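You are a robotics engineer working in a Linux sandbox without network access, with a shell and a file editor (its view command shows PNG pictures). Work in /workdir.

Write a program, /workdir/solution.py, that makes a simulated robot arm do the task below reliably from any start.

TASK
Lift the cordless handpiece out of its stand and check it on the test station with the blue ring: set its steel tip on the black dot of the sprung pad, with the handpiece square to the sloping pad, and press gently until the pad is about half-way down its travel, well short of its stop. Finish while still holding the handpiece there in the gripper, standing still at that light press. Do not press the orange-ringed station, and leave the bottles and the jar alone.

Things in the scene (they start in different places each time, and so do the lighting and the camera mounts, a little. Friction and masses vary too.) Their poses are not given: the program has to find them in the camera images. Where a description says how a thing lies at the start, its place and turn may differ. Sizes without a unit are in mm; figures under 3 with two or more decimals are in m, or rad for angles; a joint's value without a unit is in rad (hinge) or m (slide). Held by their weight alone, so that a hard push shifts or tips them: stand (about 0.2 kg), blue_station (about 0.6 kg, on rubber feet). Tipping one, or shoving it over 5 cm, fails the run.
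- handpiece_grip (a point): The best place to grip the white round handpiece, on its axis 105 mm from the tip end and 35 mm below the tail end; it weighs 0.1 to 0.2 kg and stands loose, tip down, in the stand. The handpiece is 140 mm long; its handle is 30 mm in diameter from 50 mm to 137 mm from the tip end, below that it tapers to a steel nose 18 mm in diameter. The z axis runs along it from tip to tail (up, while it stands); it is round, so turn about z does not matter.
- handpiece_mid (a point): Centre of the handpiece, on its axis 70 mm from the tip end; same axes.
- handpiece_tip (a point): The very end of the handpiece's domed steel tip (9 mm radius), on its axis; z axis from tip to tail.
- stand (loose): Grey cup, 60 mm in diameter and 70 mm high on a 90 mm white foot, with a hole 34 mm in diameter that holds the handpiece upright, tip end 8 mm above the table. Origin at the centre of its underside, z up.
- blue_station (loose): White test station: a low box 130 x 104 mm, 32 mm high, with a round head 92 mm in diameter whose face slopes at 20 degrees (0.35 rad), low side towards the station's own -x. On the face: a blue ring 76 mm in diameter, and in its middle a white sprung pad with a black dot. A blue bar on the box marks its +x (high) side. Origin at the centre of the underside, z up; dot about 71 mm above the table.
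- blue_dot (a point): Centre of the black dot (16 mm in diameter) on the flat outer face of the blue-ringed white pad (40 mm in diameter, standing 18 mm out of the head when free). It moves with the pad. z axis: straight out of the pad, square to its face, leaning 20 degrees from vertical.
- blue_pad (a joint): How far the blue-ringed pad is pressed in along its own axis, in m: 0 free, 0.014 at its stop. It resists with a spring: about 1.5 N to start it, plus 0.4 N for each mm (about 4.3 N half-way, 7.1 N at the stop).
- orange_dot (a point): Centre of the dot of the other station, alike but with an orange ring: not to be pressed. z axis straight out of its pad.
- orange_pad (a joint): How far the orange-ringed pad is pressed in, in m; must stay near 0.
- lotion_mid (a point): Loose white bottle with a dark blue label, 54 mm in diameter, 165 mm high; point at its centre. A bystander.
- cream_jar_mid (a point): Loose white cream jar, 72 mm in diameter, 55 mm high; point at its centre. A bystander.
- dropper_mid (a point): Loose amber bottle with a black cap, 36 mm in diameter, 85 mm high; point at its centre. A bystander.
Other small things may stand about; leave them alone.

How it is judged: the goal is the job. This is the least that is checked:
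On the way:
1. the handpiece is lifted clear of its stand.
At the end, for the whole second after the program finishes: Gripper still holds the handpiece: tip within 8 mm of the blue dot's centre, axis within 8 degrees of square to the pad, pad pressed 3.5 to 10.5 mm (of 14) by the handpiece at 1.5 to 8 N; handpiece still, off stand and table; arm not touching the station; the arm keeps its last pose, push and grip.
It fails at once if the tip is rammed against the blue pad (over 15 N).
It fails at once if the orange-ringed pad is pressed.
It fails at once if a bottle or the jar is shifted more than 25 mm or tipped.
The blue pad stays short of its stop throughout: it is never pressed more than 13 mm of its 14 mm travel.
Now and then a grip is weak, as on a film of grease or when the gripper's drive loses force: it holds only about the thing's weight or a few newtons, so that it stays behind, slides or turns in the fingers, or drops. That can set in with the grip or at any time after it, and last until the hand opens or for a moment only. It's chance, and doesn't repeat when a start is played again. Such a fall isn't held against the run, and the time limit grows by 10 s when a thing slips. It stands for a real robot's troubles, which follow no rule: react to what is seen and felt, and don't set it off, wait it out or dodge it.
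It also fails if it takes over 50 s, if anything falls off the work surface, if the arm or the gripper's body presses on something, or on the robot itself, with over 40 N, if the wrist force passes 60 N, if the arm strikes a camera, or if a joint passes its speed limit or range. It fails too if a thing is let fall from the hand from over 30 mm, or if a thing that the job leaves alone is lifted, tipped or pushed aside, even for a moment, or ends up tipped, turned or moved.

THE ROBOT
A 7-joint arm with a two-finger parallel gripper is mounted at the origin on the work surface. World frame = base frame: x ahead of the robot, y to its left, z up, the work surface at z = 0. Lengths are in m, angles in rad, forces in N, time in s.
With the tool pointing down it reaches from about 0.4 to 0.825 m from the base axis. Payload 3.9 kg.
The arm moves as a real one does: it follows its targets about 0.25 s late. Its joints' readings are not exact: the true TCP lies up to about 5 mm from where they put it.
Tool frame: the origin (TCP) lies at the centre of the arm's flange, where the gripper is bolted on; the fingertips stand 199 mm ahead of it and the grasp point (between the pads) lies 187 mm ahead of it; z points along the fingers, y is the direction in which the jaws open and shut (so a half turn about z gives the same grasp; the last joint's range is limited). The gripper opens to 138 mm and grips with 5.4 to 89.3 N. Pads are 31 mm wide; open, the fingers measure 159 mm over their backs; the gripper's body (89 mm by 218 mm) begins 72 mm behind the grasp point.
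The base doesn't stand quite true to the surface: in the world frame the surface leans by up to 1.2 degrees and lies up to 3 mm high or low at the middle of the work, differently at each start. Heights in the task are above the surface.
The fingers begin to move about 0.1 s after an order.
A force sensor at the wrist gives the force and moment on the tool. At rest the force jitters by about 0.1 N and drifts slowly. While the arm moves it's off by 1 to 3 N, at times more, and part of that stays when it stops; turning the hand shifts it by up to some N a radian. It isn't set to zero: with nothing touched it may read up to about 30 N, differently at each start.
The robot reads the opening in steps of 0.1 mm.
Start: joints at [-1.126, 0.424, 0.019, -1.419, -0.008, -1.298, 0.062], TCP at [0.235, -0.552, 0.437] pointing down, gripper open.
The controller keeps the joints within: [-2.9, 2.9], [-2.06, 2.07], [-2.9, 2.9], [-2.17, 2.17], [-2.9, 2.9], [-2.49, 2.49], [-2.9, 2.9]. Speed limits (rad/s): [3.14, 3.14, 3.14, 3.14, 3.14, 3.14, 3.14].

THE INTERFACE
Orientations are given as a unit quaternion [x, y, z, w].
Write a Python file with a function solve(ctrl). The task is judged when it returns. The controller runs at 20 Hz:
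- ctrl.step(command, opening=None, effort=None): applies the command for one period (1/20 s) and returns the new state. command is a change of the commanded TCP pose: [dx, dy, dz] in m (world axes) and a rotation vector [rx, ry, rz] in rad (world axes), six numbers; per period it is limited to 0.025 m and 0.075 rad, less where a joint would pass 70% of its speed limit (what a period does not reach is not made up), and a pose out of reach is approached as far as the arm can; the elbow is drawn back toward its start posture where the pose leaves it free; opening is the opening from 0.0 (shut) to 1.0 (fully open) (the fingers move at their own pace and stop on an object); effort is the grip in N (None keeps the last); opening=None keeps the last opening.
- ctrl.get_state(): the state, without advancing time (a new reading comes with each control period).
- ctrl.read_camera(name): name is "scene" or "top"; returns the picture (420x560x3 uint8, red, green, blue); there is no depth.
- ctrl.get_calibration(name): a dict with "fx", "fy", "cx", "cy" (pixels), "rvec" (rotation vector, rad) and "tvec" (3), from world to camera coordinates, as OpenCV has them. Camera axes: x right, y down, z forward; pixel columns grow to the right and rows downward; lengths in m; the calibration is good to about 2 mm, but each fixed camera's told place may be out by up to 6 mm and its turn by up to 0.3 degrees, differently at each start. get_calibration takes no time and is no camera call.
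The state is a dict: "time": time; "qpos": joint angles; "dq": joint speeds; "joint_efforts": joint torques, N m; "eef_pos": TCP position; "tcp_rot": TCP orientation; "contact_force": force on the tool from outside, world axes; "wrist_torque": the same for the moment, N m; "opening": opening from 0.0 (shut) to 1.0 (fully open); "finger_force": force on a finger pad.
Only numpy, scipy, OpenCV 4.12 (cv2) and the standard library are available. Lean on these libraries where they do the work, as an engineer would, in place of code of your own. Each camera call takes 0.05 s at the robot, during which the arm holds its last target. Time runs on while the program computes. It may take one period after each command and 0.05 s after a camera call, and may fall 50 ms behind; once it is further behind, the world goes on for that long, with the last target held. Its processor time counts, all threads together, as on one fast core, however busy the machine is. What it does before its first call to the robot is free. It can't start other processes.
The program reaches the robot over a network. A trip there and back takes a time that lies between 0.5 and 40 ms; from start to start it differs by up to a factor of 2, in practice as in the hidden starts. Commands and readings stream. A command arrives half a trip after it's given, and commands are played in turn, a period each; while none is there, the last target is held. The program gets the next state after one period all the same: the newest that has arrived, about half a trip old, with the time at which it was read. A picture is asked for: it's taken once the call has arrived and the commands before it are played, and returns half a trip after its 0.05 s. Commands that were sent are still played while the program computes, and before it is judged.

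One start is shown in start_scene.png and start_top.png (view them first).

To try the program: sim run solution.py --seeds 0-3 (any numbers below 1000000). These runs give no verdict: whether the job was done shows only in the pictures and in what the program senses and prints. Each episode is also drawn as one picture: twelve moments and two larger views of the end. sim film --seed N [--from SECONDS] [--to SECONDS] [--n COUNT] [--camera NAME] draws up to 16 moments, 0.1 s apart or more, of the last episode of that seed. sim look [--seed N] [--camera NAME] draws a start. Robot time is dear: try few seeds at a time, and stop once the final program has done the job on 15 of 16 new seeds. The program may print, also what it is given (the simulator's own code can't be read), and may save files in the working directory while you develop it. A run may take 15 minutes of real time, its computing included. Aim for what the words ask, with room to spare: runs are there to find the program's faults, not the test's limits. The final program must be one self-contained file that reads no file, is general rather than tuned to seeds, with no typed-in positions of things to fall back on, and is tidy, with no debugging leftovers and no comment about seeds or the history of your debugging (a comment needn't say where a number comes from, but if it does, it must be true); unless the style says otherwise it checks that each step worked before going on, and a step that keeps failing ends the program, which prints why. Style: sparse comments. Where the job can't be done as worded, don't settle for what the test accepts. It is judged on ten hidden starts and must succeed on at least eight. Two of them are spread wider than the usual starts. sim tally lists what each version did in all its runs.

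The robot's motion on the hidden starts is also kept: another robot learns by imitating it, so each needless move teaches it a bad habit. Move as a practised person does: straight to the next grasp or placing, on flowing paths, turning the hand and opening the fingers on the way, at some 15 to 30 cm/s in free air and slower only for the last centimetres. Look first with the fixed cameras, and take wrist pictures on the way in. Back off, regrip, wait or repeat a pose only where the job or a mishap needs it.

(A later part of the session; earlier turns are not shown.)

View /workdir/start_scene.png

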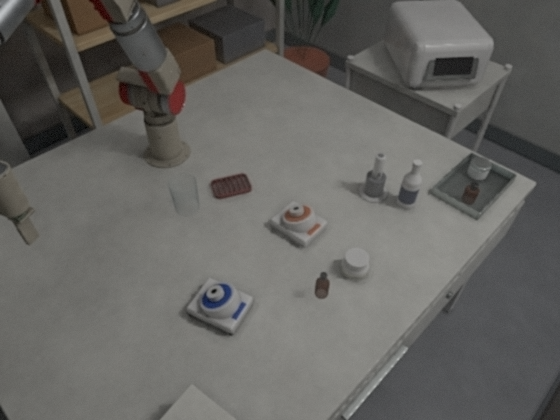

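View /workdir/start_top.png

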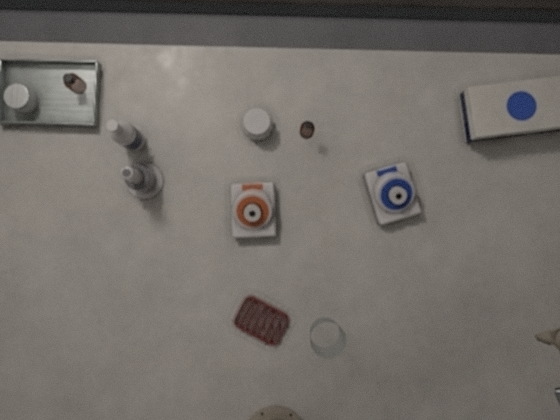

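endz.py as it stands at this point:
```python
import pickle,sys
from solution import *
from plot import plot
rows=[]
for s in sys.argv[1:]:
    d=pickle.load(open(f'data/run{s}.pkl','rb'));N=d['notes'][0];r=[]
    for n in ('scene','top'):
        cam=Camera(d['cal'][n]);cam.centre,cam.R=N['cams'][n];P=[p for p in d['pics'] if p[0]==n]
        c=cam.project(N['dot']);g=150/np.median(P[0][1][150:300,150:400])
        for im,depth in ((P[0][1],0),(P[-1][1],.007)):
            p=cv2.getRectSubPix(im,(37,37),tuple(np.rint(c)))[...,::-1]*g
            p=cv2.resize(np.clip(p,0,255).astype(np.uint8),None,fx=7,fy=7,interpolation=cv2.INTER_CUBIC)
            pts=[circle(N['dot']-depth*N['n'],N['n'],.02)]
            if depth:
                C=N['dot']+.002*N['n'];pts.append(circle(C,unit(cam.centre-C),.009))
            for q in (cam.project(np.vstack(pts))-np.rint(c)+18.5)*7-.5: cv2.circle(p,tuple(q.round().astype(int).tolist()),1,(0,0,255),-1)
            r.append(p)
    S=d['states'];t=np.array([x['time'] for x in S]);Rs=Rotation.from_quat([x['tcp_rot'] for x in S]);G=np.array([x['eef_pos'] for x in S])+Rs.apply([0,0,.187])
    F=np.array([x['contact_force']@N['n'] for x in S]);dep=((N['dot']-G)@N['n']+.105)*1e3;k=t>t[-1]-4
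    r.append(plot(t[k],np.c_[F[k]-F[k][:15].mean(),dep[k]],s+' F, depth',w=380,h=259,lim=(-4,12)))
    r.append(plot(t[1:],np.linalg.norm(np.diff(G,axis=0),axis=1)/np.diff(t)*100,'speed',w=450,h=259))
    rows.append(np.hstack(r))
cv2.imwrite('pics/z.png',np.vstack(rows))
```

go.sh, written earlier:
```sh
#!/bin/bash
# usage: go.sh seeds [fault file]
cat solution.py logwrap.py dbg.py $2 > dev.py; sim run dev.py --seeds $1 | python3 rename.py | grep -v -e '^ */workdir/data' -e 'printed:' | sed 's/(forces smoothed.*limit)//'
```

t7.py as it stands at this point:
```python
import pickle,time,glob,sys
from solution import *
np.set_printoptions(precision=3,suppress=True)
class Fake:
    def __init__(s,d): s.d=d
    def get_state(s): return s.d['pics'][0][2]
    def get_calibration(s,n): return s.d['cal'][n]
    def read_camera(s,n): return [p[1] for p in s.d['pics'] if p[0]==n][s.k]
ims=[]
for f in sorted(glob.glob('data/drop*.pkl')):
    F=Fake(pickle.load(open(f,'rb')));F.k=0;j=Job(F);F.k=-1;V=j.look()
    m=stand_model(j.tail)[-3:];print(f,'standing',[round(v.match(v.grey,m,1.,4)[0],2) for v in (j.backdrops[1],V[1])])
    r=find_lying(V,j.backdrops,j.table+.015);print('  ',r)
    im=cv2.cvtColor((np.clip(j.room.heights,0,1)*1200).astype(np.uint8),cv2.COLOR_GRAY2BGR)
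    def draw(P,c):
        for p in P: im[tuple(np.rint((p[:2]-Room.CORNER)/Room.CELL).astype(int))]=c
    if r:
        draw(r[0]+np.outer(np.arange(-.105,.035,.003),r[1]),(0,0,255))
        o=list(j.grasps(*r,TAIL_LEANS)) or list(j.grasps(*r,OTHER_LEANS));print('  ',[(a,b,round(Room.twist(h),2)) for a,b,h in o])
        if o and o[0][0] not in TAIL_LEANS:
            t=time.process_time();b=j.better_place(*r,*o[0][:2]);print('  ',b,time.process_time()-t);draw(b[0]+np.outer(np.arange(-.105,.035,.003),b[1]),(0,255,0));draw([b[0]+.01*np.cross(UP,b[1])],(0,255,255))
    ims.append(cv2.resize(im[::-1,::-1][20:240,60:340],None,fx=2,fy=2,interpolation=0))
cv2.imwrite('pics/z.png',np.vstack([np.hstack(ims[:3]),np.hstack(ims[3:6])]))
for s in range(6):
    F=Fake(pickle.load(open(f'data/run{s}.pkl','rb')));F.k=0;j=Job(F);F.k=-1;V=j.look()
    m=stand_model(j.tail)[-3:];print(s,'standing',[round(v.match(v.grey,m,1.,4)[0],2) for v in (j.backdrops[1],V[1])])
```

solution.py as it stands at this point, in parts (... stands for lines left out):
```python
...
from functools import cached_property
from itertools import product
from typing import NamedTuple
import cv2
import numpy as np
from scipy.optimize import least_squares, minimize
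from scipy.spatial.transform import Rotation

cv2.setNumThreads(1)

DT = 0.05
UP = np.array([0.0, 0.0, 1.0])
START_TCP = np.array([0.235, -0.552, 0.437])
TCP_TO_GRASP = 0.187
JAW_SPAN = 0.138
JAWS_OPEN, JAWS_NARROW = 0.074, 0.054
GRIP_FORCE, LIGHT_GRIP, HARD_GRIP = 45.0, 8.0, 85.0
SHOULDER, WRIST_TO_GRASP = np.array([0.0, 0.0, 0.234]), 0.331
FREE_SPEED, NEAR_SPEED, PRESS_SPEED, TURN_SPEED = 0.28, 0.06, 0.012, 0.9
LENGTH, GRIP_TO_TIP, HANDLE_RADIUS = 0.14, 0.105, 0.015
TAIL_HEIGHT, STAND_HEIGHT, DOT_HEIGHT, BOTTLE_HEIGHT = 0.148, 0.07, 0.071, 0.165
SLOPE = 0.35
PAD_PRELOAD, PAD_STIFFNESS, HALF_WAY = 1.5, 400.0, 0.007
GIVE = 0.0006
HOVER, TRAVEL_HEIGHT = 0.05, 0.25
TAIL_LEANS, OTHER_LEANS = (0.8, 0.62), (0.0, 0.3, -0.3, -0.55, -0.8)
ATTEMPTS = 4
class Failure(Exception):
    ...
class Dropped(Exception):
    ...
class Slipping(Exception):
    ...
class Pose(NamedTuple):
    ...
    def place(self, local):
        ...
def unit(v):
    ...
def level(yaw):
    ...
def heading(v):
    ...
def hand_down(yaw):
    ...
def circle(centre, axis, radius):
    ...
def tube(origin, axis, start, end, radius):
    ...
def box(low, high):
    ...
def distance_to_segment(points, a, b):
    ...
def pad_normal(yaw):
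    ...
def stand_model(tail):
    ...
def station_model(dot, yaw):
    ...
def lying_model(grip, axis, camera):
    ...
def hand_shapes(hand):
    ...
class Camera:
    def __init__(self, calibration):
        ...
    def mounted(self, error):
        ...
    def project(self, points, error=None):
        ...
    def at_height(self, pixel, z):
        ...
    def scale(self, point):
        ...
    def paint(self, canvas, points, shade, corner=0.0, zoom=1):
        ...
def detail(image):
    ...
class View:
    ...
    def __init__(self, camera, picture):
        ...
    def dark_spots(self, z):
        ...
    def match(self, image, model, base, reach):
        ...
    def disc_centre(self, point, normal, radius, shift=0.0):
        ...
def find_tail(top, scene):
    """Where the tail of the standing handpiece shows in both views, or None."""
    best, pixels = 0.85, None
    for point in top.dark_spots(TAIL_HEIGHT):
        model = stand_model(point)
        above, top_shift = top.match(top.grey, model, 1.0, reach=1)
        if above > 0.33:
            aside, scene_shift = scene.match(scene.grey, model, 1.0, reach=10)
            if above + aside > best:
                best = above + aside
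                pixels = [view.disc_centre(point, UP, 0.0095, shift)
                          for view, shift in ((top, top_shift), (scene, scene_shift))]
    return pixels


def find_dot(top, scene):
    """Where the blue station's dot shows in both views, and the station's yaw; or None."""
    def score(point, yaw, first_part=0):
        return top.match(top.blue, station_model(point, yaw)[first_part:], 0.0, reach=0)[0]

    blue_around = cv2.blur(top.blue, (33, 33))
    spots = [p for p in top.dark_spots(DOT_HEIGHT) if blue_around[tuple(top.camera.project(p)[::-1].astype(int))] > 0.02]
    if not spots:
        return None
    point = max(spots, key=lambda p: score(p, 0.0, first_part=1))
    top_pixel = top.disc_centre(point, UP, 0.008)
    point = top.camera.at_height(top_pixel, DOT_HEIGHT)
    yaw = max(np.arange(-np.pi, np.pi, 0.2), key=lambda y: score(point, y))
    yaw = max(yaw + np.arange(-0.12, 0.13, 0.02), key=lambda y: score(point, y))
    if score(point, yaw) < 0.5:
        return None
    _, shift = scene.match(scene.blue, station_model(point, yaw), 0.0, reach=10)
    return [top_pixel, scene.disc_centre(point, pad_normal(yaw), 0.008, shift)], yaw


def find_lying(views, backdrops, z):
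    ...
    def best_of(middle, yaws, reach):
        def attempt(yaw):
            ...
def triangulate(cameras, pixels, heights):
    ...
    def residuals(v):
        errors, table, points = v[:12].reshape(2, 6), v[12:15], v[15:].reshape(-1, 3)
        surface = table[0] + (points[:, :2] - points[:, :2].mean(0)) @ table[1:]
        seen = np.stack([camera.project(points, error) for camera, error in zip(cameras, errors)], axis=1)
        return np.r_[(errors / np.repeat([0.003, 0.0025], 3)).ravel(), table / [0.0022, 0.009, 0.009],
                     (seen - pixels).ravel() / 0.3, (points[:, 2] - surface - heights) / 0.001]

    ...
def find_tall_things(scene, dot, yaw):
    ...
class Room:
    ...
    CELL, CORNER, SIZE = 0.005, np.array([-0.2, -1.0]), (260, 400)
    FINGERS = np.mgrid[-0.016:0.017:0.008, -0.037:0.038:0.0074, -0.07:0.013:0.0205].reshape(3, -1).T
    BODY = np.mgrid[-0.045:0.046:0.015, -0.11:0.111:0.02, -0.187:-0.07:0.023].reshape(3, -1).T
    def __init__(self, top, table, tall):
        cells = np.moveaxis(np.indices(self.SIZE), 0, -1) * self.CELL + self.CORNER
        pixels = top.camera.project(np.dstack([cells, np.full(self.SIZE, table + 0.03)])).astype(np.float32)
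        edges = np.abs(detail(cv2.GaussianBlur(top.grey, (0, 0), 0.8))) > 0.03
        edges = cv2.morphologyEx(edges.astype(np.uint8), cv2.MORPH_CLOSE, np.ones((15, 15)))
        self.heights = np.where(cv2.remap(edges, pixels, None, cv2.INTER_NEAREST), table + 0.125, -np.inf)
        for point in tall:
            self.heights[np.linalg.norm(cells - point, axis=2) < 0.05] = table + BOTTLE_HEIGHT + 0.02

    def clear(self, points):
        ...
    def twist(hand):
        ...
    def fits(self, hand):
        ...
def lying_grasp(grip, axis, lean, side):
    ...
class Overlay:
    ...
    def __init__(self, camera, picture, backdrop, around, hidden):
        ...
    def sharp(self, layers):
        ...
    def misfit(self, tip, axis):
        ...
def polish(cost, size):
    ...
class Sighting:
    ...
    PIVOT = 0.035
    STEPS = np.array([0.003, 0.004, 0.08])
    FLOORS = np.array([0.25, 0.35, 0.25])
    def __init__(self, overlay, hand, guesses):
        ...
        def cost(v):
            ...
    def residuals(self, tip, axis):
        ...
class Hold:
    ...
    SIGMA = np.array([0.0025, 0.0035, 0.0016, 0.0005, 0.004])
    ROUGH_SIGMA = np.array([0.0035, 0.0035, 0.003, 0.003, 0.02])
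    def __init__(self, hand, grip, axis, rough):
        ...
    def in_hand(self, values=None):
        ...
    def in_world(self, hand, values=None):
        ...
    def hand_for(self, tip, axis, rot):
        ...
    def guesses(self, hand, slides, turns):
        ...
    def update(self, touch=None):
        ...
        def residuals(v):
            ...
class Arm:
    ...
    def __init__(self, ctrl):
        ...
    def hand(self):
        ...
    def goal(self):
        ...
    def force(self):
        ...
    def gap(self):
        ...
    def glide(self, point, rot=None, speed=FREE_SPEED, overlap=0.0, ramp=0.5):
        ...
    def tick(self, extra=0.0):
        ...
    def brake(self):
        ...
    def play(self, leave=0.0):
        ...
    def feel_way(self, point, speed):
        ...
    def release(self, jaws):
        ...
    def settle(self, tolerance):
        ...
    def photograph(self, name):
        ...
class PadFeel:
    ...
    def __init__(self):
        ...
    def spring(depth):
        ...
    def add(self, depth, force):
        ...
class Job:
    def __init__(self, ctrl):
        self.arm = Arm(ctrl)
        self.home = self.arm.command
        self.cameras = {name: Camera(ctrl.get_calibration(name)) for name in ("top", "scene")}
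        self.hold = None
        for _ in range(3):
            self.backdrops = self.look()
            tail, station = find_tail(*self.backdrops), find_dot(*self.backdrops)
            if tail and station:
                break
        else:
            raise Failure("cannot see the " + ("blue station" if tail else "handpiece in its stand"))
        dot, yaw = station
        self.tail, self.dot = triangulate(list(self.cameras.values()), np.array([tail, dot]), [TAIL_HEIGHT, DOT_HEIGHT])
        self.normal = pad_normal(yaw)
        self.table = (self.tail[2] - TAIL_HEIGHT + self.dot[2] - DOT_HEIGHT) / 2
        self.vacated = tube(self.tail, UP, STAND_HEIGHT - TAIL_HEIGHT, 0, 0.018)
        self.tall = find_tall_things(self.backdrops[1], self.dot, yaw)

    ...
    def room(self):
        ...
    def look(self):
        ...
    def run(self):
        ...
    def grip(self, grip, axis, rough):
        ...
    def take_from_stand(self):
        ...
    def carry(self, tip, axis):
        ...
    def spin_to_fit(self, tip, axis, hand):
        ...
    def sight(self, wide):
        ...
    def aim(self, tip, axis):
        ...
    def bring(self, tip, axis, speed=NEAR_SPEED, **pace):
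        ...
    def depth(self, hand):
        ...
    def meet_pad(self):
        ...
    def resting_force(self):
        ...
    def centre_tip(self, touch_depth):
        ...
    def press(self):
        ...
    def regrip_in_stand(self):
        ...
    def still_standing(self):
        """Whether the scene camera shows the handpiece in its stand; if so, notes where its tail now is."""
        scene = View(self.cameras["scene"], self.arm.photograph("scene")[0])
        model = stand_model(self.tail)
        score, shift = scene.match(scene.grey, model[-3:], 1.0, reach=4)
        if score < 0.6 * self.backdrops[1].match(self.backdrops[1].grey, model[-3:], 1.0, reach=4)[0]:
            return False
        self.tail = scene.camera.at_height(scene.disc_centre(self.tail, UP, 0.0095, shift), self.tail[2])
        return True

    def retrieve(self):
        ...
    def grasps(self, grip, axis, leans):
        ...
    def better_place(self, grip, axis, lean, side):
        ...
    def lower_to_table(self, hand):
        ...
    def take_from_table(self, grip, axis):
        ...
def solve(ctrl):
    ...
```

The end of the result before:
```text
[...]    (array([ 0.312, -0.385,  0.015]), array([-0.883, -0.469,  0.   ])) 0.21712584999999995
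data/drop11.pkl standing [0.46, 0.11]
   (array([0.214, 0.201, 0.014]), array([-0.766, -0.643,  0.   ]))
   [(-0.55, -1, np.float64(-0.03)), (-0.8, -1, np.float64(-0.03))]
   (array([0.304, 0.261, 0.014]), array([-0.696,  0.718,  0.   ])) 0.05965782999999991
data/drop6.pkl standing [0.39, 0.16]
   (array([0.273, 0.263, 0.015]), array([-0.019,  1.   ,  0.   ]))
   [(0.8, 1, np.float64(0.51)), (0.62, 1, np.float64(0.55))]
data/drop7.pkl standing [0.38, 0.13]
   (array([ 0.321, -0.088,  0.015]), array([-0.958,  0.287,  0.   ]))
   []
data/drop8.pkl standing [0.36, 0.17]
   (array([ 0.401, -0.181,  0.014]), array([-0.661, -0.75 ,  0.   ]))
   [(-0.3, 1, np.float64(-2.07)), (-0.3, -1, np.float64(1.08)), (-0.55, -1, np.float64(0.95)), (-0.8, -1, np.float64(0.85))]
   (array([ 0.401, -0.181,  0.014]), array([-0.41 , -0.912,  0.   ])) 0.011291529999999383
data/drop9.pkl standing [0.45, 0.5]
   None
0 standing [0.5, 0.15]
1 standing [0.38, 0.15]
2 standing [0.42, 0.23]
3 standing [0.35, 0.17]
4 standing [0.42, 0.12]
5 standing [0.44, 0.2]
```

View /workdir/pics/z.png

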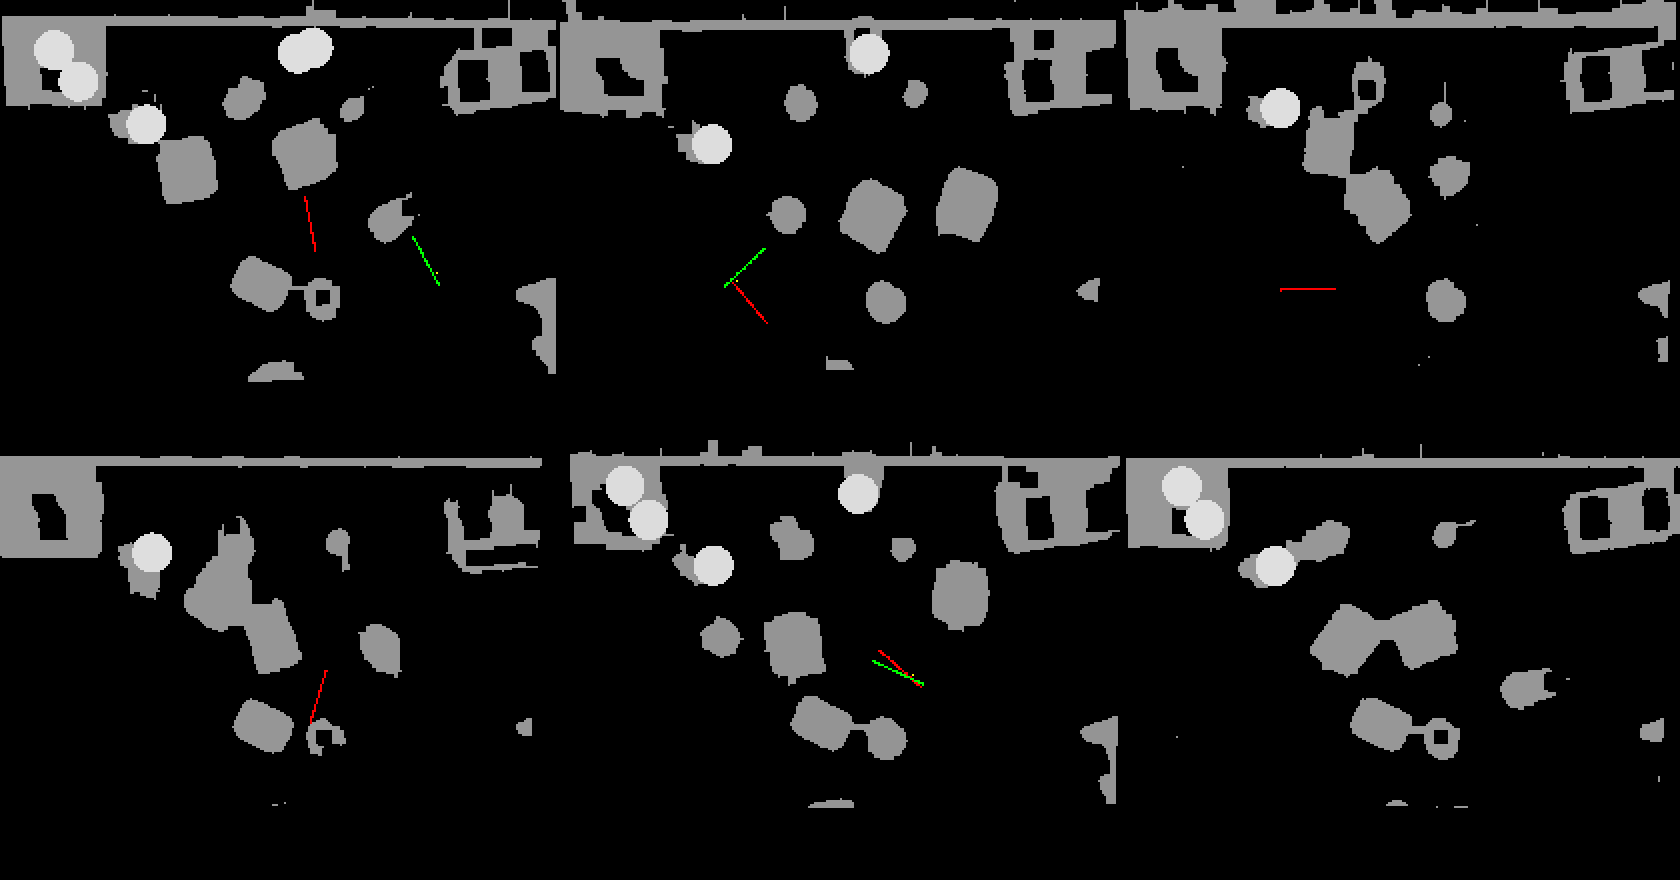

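```bash
cd /workdir; python3 - <<'E'
s=open('solution.py').read()
def rep(a,b,n=1):
    global s
    assert s.count(a)>=1,a
    s=s.replace(a,b,n)
rep('''        edges = cv2.morphologyEx(edges.astype(np.uint8), cv2.MORPH_CLOSE, np.ones((15, 15)))
''','''        edges = edges & (cv2.blur(edges.astype(np.float32), (5, 5)) > 0.15)
        edges = cv2.morphologyEx(edges.astype(np.uint8), cv2.MORPH_CLOSE, np.ones((15, 15)))
''')
rep('''    best, pixels = 0.85, None''','''    best, pixels = 0.8, None''')
rep('''                pixels = [view.disc_centre(point, UP, 0.0095, shift)
                          for view, shift in ((top, top_shift), (scene, scene_shift))]
''','''                pixels = [top.disc_centre(point, UP, 0.0095, top_shift),
                          scene.disc_centre(point, UP, 0.0095, scene_shift) if aside > 0.3 else UNSEEN]
''')
rep('''    _, shift = scene.match(scene.blue, station_model(point, yaw), 0.0, reach=10)
    return [top_pixel, scene.disc_centre(point, pad_normal(yaw), 0.008, shift)], yaw''','''    aside, shift = scene.match(scene.blue, station_model(point, yaw), 0.0, reach=10)
    return [top_pixel, scene.disc_centre(point, pad_normal(yaw), 0.008, shift) if aside > 0.4 else UNSEEN], yaw''')
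rep('(seen - pixels).ravel() / 0.3,','np.nan_to_num(seen - pixels).ravel() / 0.3,')
rep('START_TCP =','UNSEEN = np.full(2, np.nan)\nSTART_TCP =')
rep('''        model = stand_model(self.tail)
        score, shift = scene.match(scene.grey, model[-3:], 1.0, reach=4)
        if score < 0.6 * self.backdrops[1].match(self.backdrops[1].grey, model[-3:], 1.0, reach=4)[0]:
            return False
        self.tail = scene.camera.at_height(scene.disc_centre(self.tail, UP, 0.0095, shift), self.tail[2])
        return True
''','''        pixel = tuple(scene.camera.project(self.first_tail))
        known = cv2.getRectSubPix(detail(self.backdrops[1].grey), (11, 11), pixel)
        scores = cv2.matchTemplate(cv2.getRectSubPix(detail(scene.grey), (21, 21), pixel), known, cv2.TM_CCOEFF_NORMED)
        _, score, _, at = cv2.minMaxLoc(scores)
        print('standing score',score)
        if score < 0.65:
            return False
        centre = scene.disc_centre(self.first_tail, UP, 0.0095, np.array(at) - 5)
        self.tail = scene.camera.at_height(centre, self.tail[2])
        return True
''')
rep("        self.normal = pad_normal(yaw)\n","        self.first_tail, self.normal = self.tail, pad_normal(yaw)\n")
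open('solution.py','w').write(s)
E
cat > t8.py <<'E'
exec(open('t7.py').read().split('ims=[]')[0])
for f in sorted(glob.glob('data/drop*.pkl'))+[f'data/run{s}.pkl' for s in range(6)]:
    F=Fake(pickle.load(open(f,'rb')));F.k=0;j=Job(F);F.k=-1;print(f,end=' ');j.still_standing()
E
python3 t8.py
cat > f_base.py <<'E'

# dev only: emulates a poor grip by overriding the opening; FAULT=(delay after first grip, ticks, gap in m)
_step0=_Log.step
def _step(s,command,opening=None,effort=None):
    st=s.states[-1] if s.states else None
    f=s.__dict__.setdefault('f',dict(t0=None,n=0,done=False))
    if f['t0'] is None and st is not None and st['finger_force']>20: f['t0']=st['time']; f['F']=FAULT(int(abs(s.cal['top']['tvec'][0])*1e6)); print('   fault',f['F'])
    on=False
    if f['t0'] is not None and not f['done'] and st['time']>=f['t0']+f['F'][0]:
        if f['n']>=f['F'][1] or (opening or 0)>.3: f['done']=True
        else: f['n']+=1; opening=f['F'][2]/.138; on=True
    r=dict(_step0(s,command,opening,effort))
    if f['t0'] is not None and f['F'][3] and 0.025<r['opening']*.138<.035: r['finger_force']=45.
    return r
_Log.step=_step
E
(cat f_base.py; echo 'FAULT=lambda h:[(0.1,999,.031,False),(0.1,16,.031,True),(0.6,2,.031,False)][h%3]') > f1.py; ./go.sh 12-15 f1.py
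```

```text
data/drop10.pkl standing score 0.42024675011634827
data/drop11.pkl standing score 0.4503990709781647
data/drop6.pkl standing score 0.38033705949783325
data/drop7.pkl standing score 0.4937918484210968
data/drop8.pkl standing score 0.38022133708000183
data/drop9.pkl standing score 0.9283965229988098
data/run0.pkl standing score 0.25256311893463135
data/run1.pkl standing score 0.25086963176727295
data/run2.pkl standing score 0.540863573551178
data/run3.pkl standing score 0.3427946865558624
data/run4.pkl standing score 0.35694894194602966
data/run5.pkl standing score 0.376350075006485
seed 12: ran (22.15 s, 0.31 s of it while the program computed)
  peaks : {'wrist_N': 4.49, 'joint_speed': 0.64}
    tail [ 639.2 -309.5  149.4] dot [464.3 -89.9  68.9] yaw -23
       fault (0.6, 2, 0.031, False)
       t 4.4 grip gap 29.3 ff 44.7
    5.3 s: the handpiece slipped out of the fingers
    standing score 0.789060115814209
       t 7.9 grip gap 29.3 ff 44.6
    8.0 s: the grip has gone weak
       t 9.7 grip gap 29.3 ff 44.9
       sighting misfit 0.27 sigma*10 [3.6 5.1 4.1]    hold [-3.5  3.   0.7 -1.1 -6.9] 1
       sighting misfit 0.26 sigma*10 [3.5 5.  4.1]    hold [-3.6  2.7  0.1 -1.9 -7.3] 1
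       sighting misfit 0.17 sigma*10 [3.1 4.1 3.4]    hold [-3.7  2.7  0.  -2.1 -7.8] 2
       t 16.5 touch -3.8
       hold [-6.5 -0.   1.3 -0.  -8.9] 2
    Holding the pad down with 4.6 N
    end time 19.68
seed 13: ran (21.24 s, 0.51 s of it while the program computed)
  peaks : {'wrist_N': 5.27, 'joint_speed': 0.58}
    tail [ 594.7 -299.6  148. ] dot [433.5 -71.9  71.4] yaw -28
       fault (0.1, 16, 0.031, True)
       t 3.9 grip gap 29.3 ff 45.0
    5.0 s: the handpiece slipped out of the fingers
    standing score 0.9334627985954285
       t 11.4 grip gap 29.5 ff 45.0
       sighting misfit 0.16 sigma*10 [3.3 4.3 3.5]    hold [ 0.9 -1.9  1.1  0.6  0.7] 1
       sighting misfit 0.21 sigma*10 [3.4 4.7 3.6]    hold [ 0.5 -1.3  1.   0.5  1.3] 2
       t 18.5 touch -2.1
       hold [-1.1 -2.8  1.9  1.6  0.9] 2
    Holding the pad down with 3.8 N
    end time 18.77
seed 14: ran (22.67 s, 0.78 s of it while the program computed)
  peaks : {'wrist_N': 6.58, 'joint_speed': 0.34}
    tail [504.1  70.8 147.5] dot [ 441.2 -291.7   71.7] yaw 13
       fault (0.1, 16, 0.031, True)
       t 4.8 grip gap 29.3 ff 45.0
    5.9 s: the handpiece slipped out of the fingers
    standing score 0.9505894780158997
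       t 14.0 grip gap 29.3 ff 45.0
       sighting misfit 0.62 sigma*10 [4.6 5.5 5.5]    hold [ 1.1 -0.6 -0.6 -0.7 -0. ] 1
       sighting misfit 0.59 sigma*10 [4.4 6.6 5.1]    hold [ 1.  -0.9 -0.8 -0.9 -0.2] 2
       t 19.9 touch -2.1
       hold [-0.7 -1.4  0.2  0.1 -0.5] 2
    Holding the pad down with 4.0 N
    end time 20.18
seed 15: ran (23.64 s, 0.75 s of it while the program computed)
  peaks : {'wrist_N': 4.1, 'joint_speed': 0.27}
    tail [474.6 181.2 149.5] dot [ 549.7 -226.9   68.5] yaw -8
       fault (0.1, 16, 0.031, True)
       t 5.1 grip gap 29.3 ff 45.0
    6.2 s: the handpiece slipped out of the fingers
    standing score 0.9271965026855469
       t 14.9 grip gap 29.3 ff 45.0
       sighting misfit 0.63 sigma*10 [4.8 6.4 5.6]    hold [-0.8  1.7 -1.9 -1.7 -0.1] 1
       sighting misfit 0.57 sigma*10 [4.4 6.2 4.6]    hold [-0.5  1.  -1.9 -1.7 -0. ] 2
       t 20.9 touch -1.8
       hold [-1.8  0.2 -1.2 -0.8 -0.2] 2
    Holding the pad down with 4.0 N
    end time 21.16
seed 12 drawn, picture: /workdir/pics/film_36_12.png
seed 13 drawn, picture: /workdir/pics/film_36_13.png
seed 14 drawn, picture: /workdir/pics/film_36_14.png
seed 15 drawn, picture: /workdir/pics/film_36_15.png
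4 run
```

```bash
cd /workdir; python3 endz.py 12 13 14 15; sim film --seed 12 --from 4.4 --to 11 --n 16
```

View /workdir/pics/z.png

View /workdir/pics/film_36_13.png

```text
picture: /workdir/pics/part_0_12.png
```

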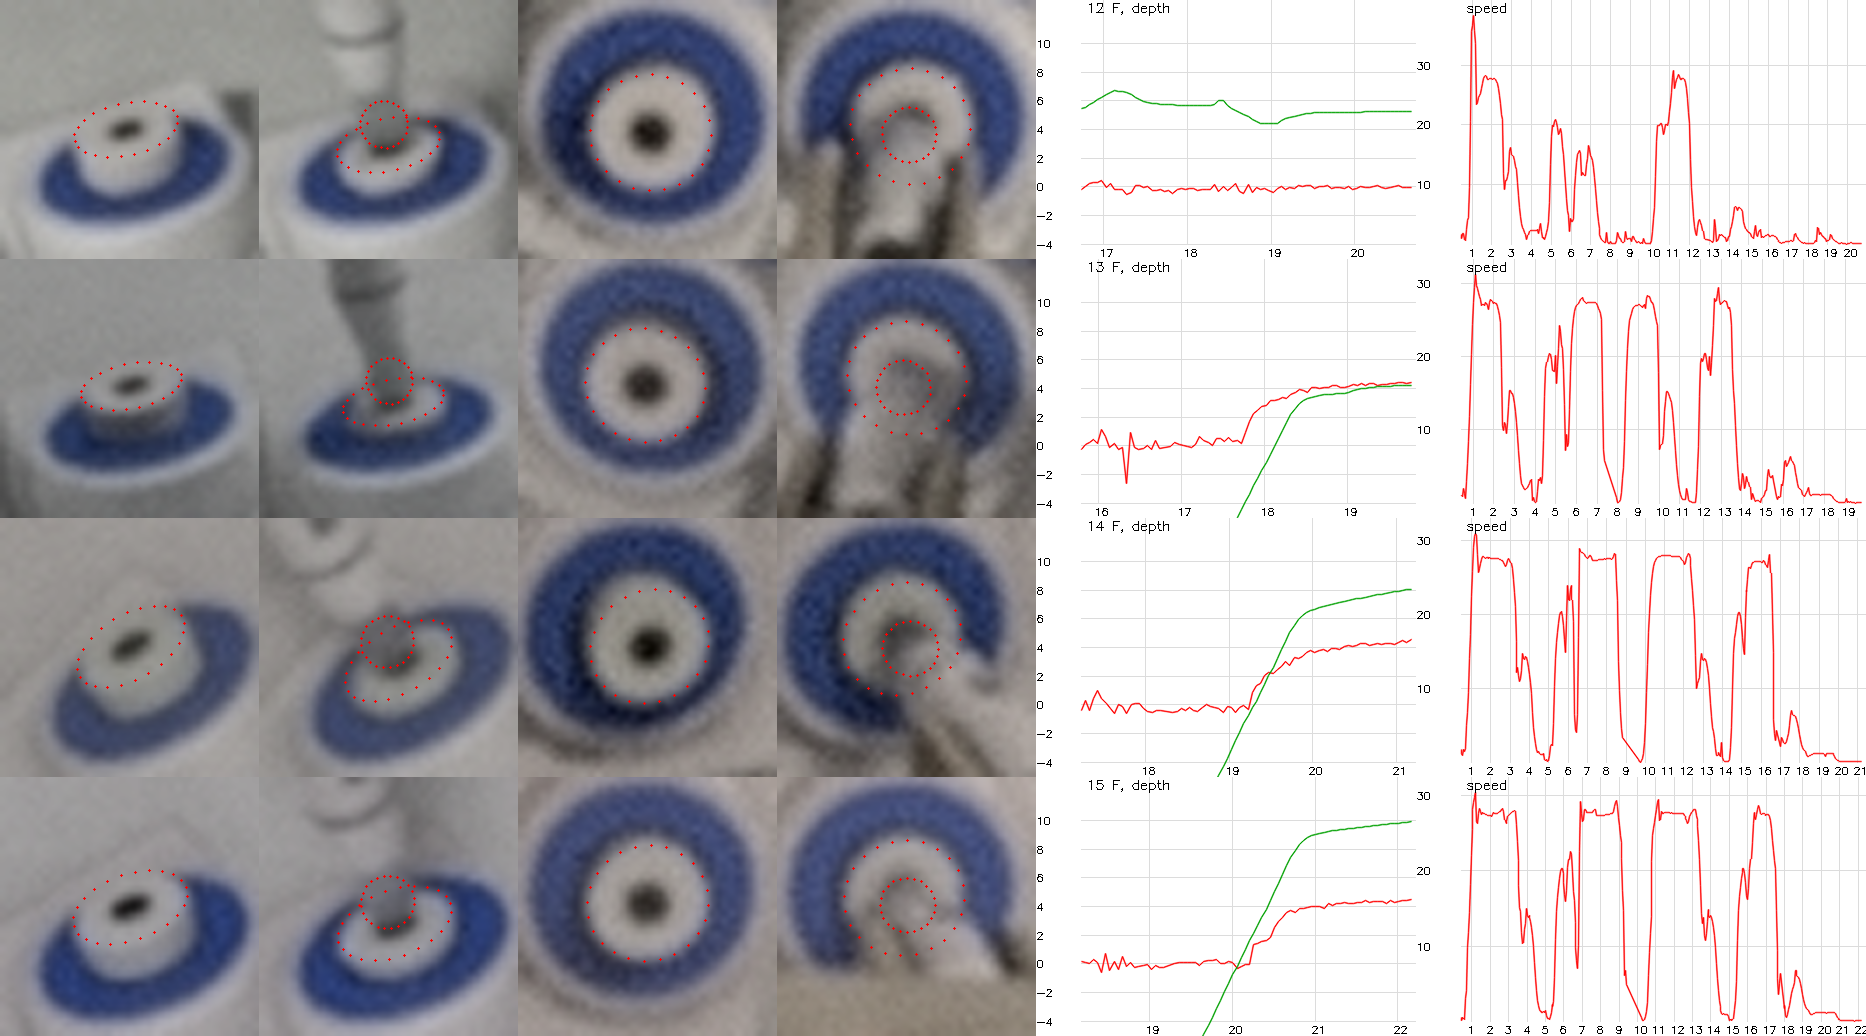

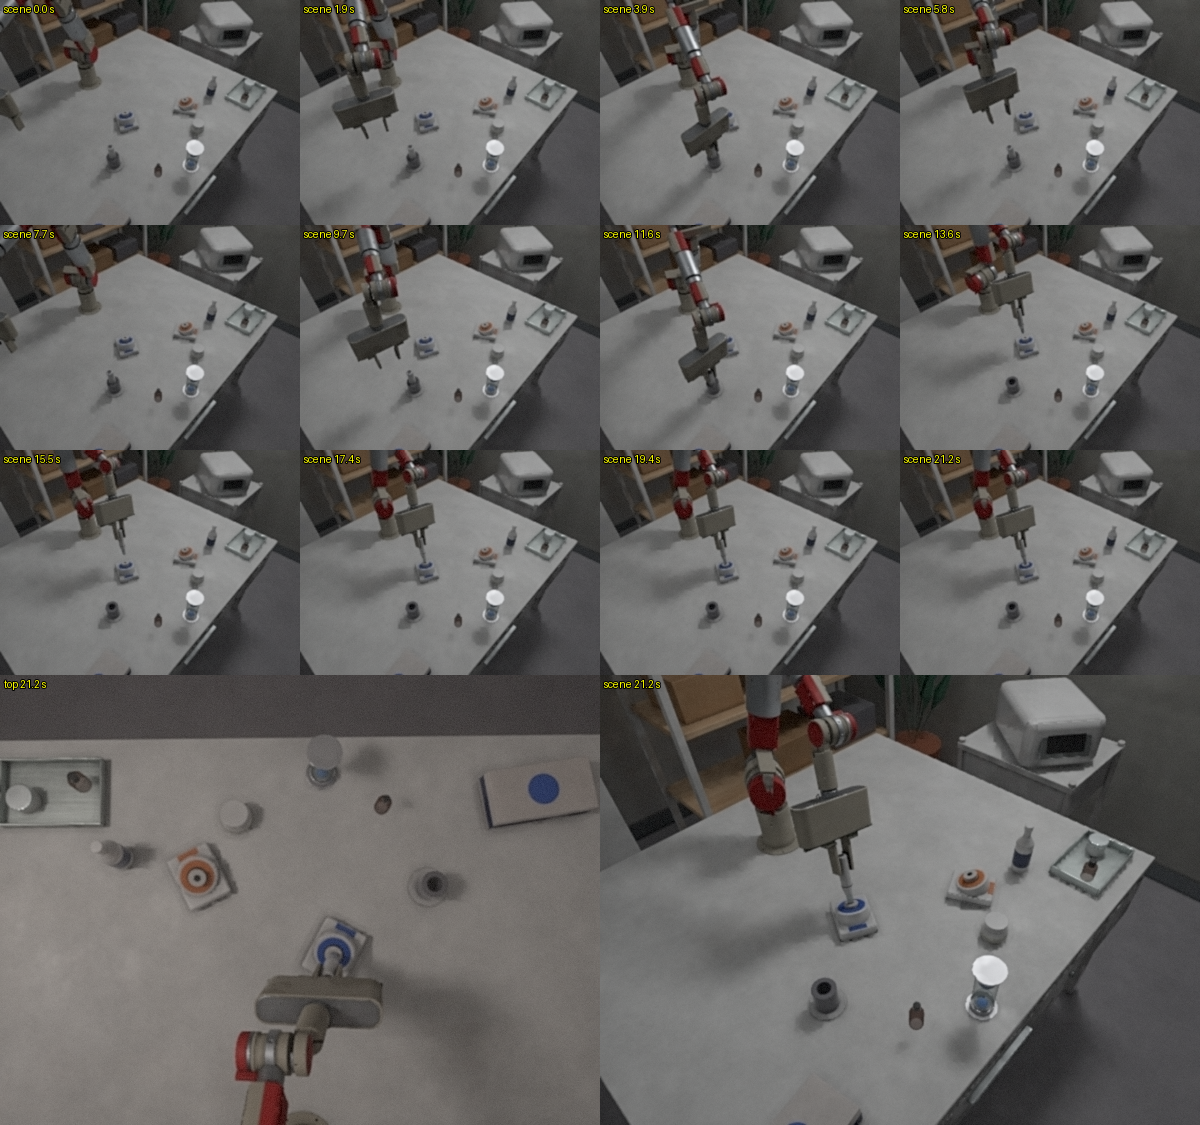

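```bash
cd /workdir; cat > jl.py <<'E'
import pickle,sys
from solution import *
np.set_printoptions(precision=2,suppress=True)
for s in sys.argv[1:]:
    d=pickle.load(open(f'data/run{s}.pkl','rb'));N=d['notes'][0];S=d['states'];e=S[-1];R=Rotation.from_quat(e['tcp_rot'])
    w=e['eef_pos']-R.apply([0,0,.144]);Q=np.array([x['qpos'] for x in S]);h=[n['hold'] for n in d['notes'] if 'hold' in n] or [np.zeros(5)]
    ax=R.apply(-np.array([np.sin(h[-1][4]),0,np.cos(h[-1][4])]))
    print(s,'q',e['qpos'],'max|q|',np.abs(Q).max(0),'wrist %.3f'%np.linalg.norm(w-SHOULDER),'axis err %.1f'%np.degrees(np.arccos(ax@N['n'])))
E
python3 jl.py 0 1 2 3 4 5 12 13 14 15
```

View /workdir/pics/part_0_12.png

```text
0 q [ 0.26  0.37 -0.02 -1.78  0.01 -0.64  0.24] max|q| [1.12 0.51 0.28 1.79 0.12 1.29 0.3 ] wrist 0.575 axis err 0.0
1 q [-0.2   0.25 -0.07 -1.96  0.15 -0.6  -0.38] max|q| [1.13 0.43 0.35 1.96 0.15 1.3  0.38] wrist 0.506 axis err 0.0
2 q [ 0.37  0.38 -0.14 -1.83 -0.26 -0.68  0.43] max|q| [1.12 0.46 0.38 1.92 0.3  1.3  0.53] wrist 0.563 axis err 0.1
3 q [-0.2   0.31 -0.08 -1.89  0.02 -0.59 -0.28] max|q| [1.12 0.42 0.3  1.89 0.09 1.29 0.28] wrist 0.532 axis err 0.0
4 q [ 0.18  0.13 -0.2  -2.15 -0.17 -0.53  0.12] max|q| [1.13 0.51 0.36 2.15 0.19 1.29 0.45] wrist 0.437 axis err 0.0
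5 q [ 0.85  0.44 -0.09 -1.72 -0.38 -0.89  1.  ] max|q| [1.12 0.44 0.32 1.99 0.49 1.3  1.11] wrist 0.607 axis err 0.0
12 q [ 1.02  0.36 -1.18 -2.17  0.59 -0.41 -0.56] max|q| [1.25 0.75 1.18 2.17 0.59 1.38 0.56] wrist 0.372 axis err 1.0
13 q [ 1.06  0.24 -1.04 -2.16  0.05 -0.58  0.03] max|q| [1.38 0.64 1.13 2.17 0.45 1.3  0.58] wrist 0.397 axis err 0.4
14 q [-0.7   0.25 -0.08 -1.94  0.44 -0.81 -1.05] max|q| [1.12 0.48 0.35 1.94 0.45 1.31 1.05] wrist 0.500 axis err 0.4
15 q [-0.32  0.28 -0.09 -1.93  0.21 -0.6  -0.55] max|q| [1.12 0.48 0.41 1.99 0.21 1.31 0.56] wrist 0.512 axis err 0.2
```

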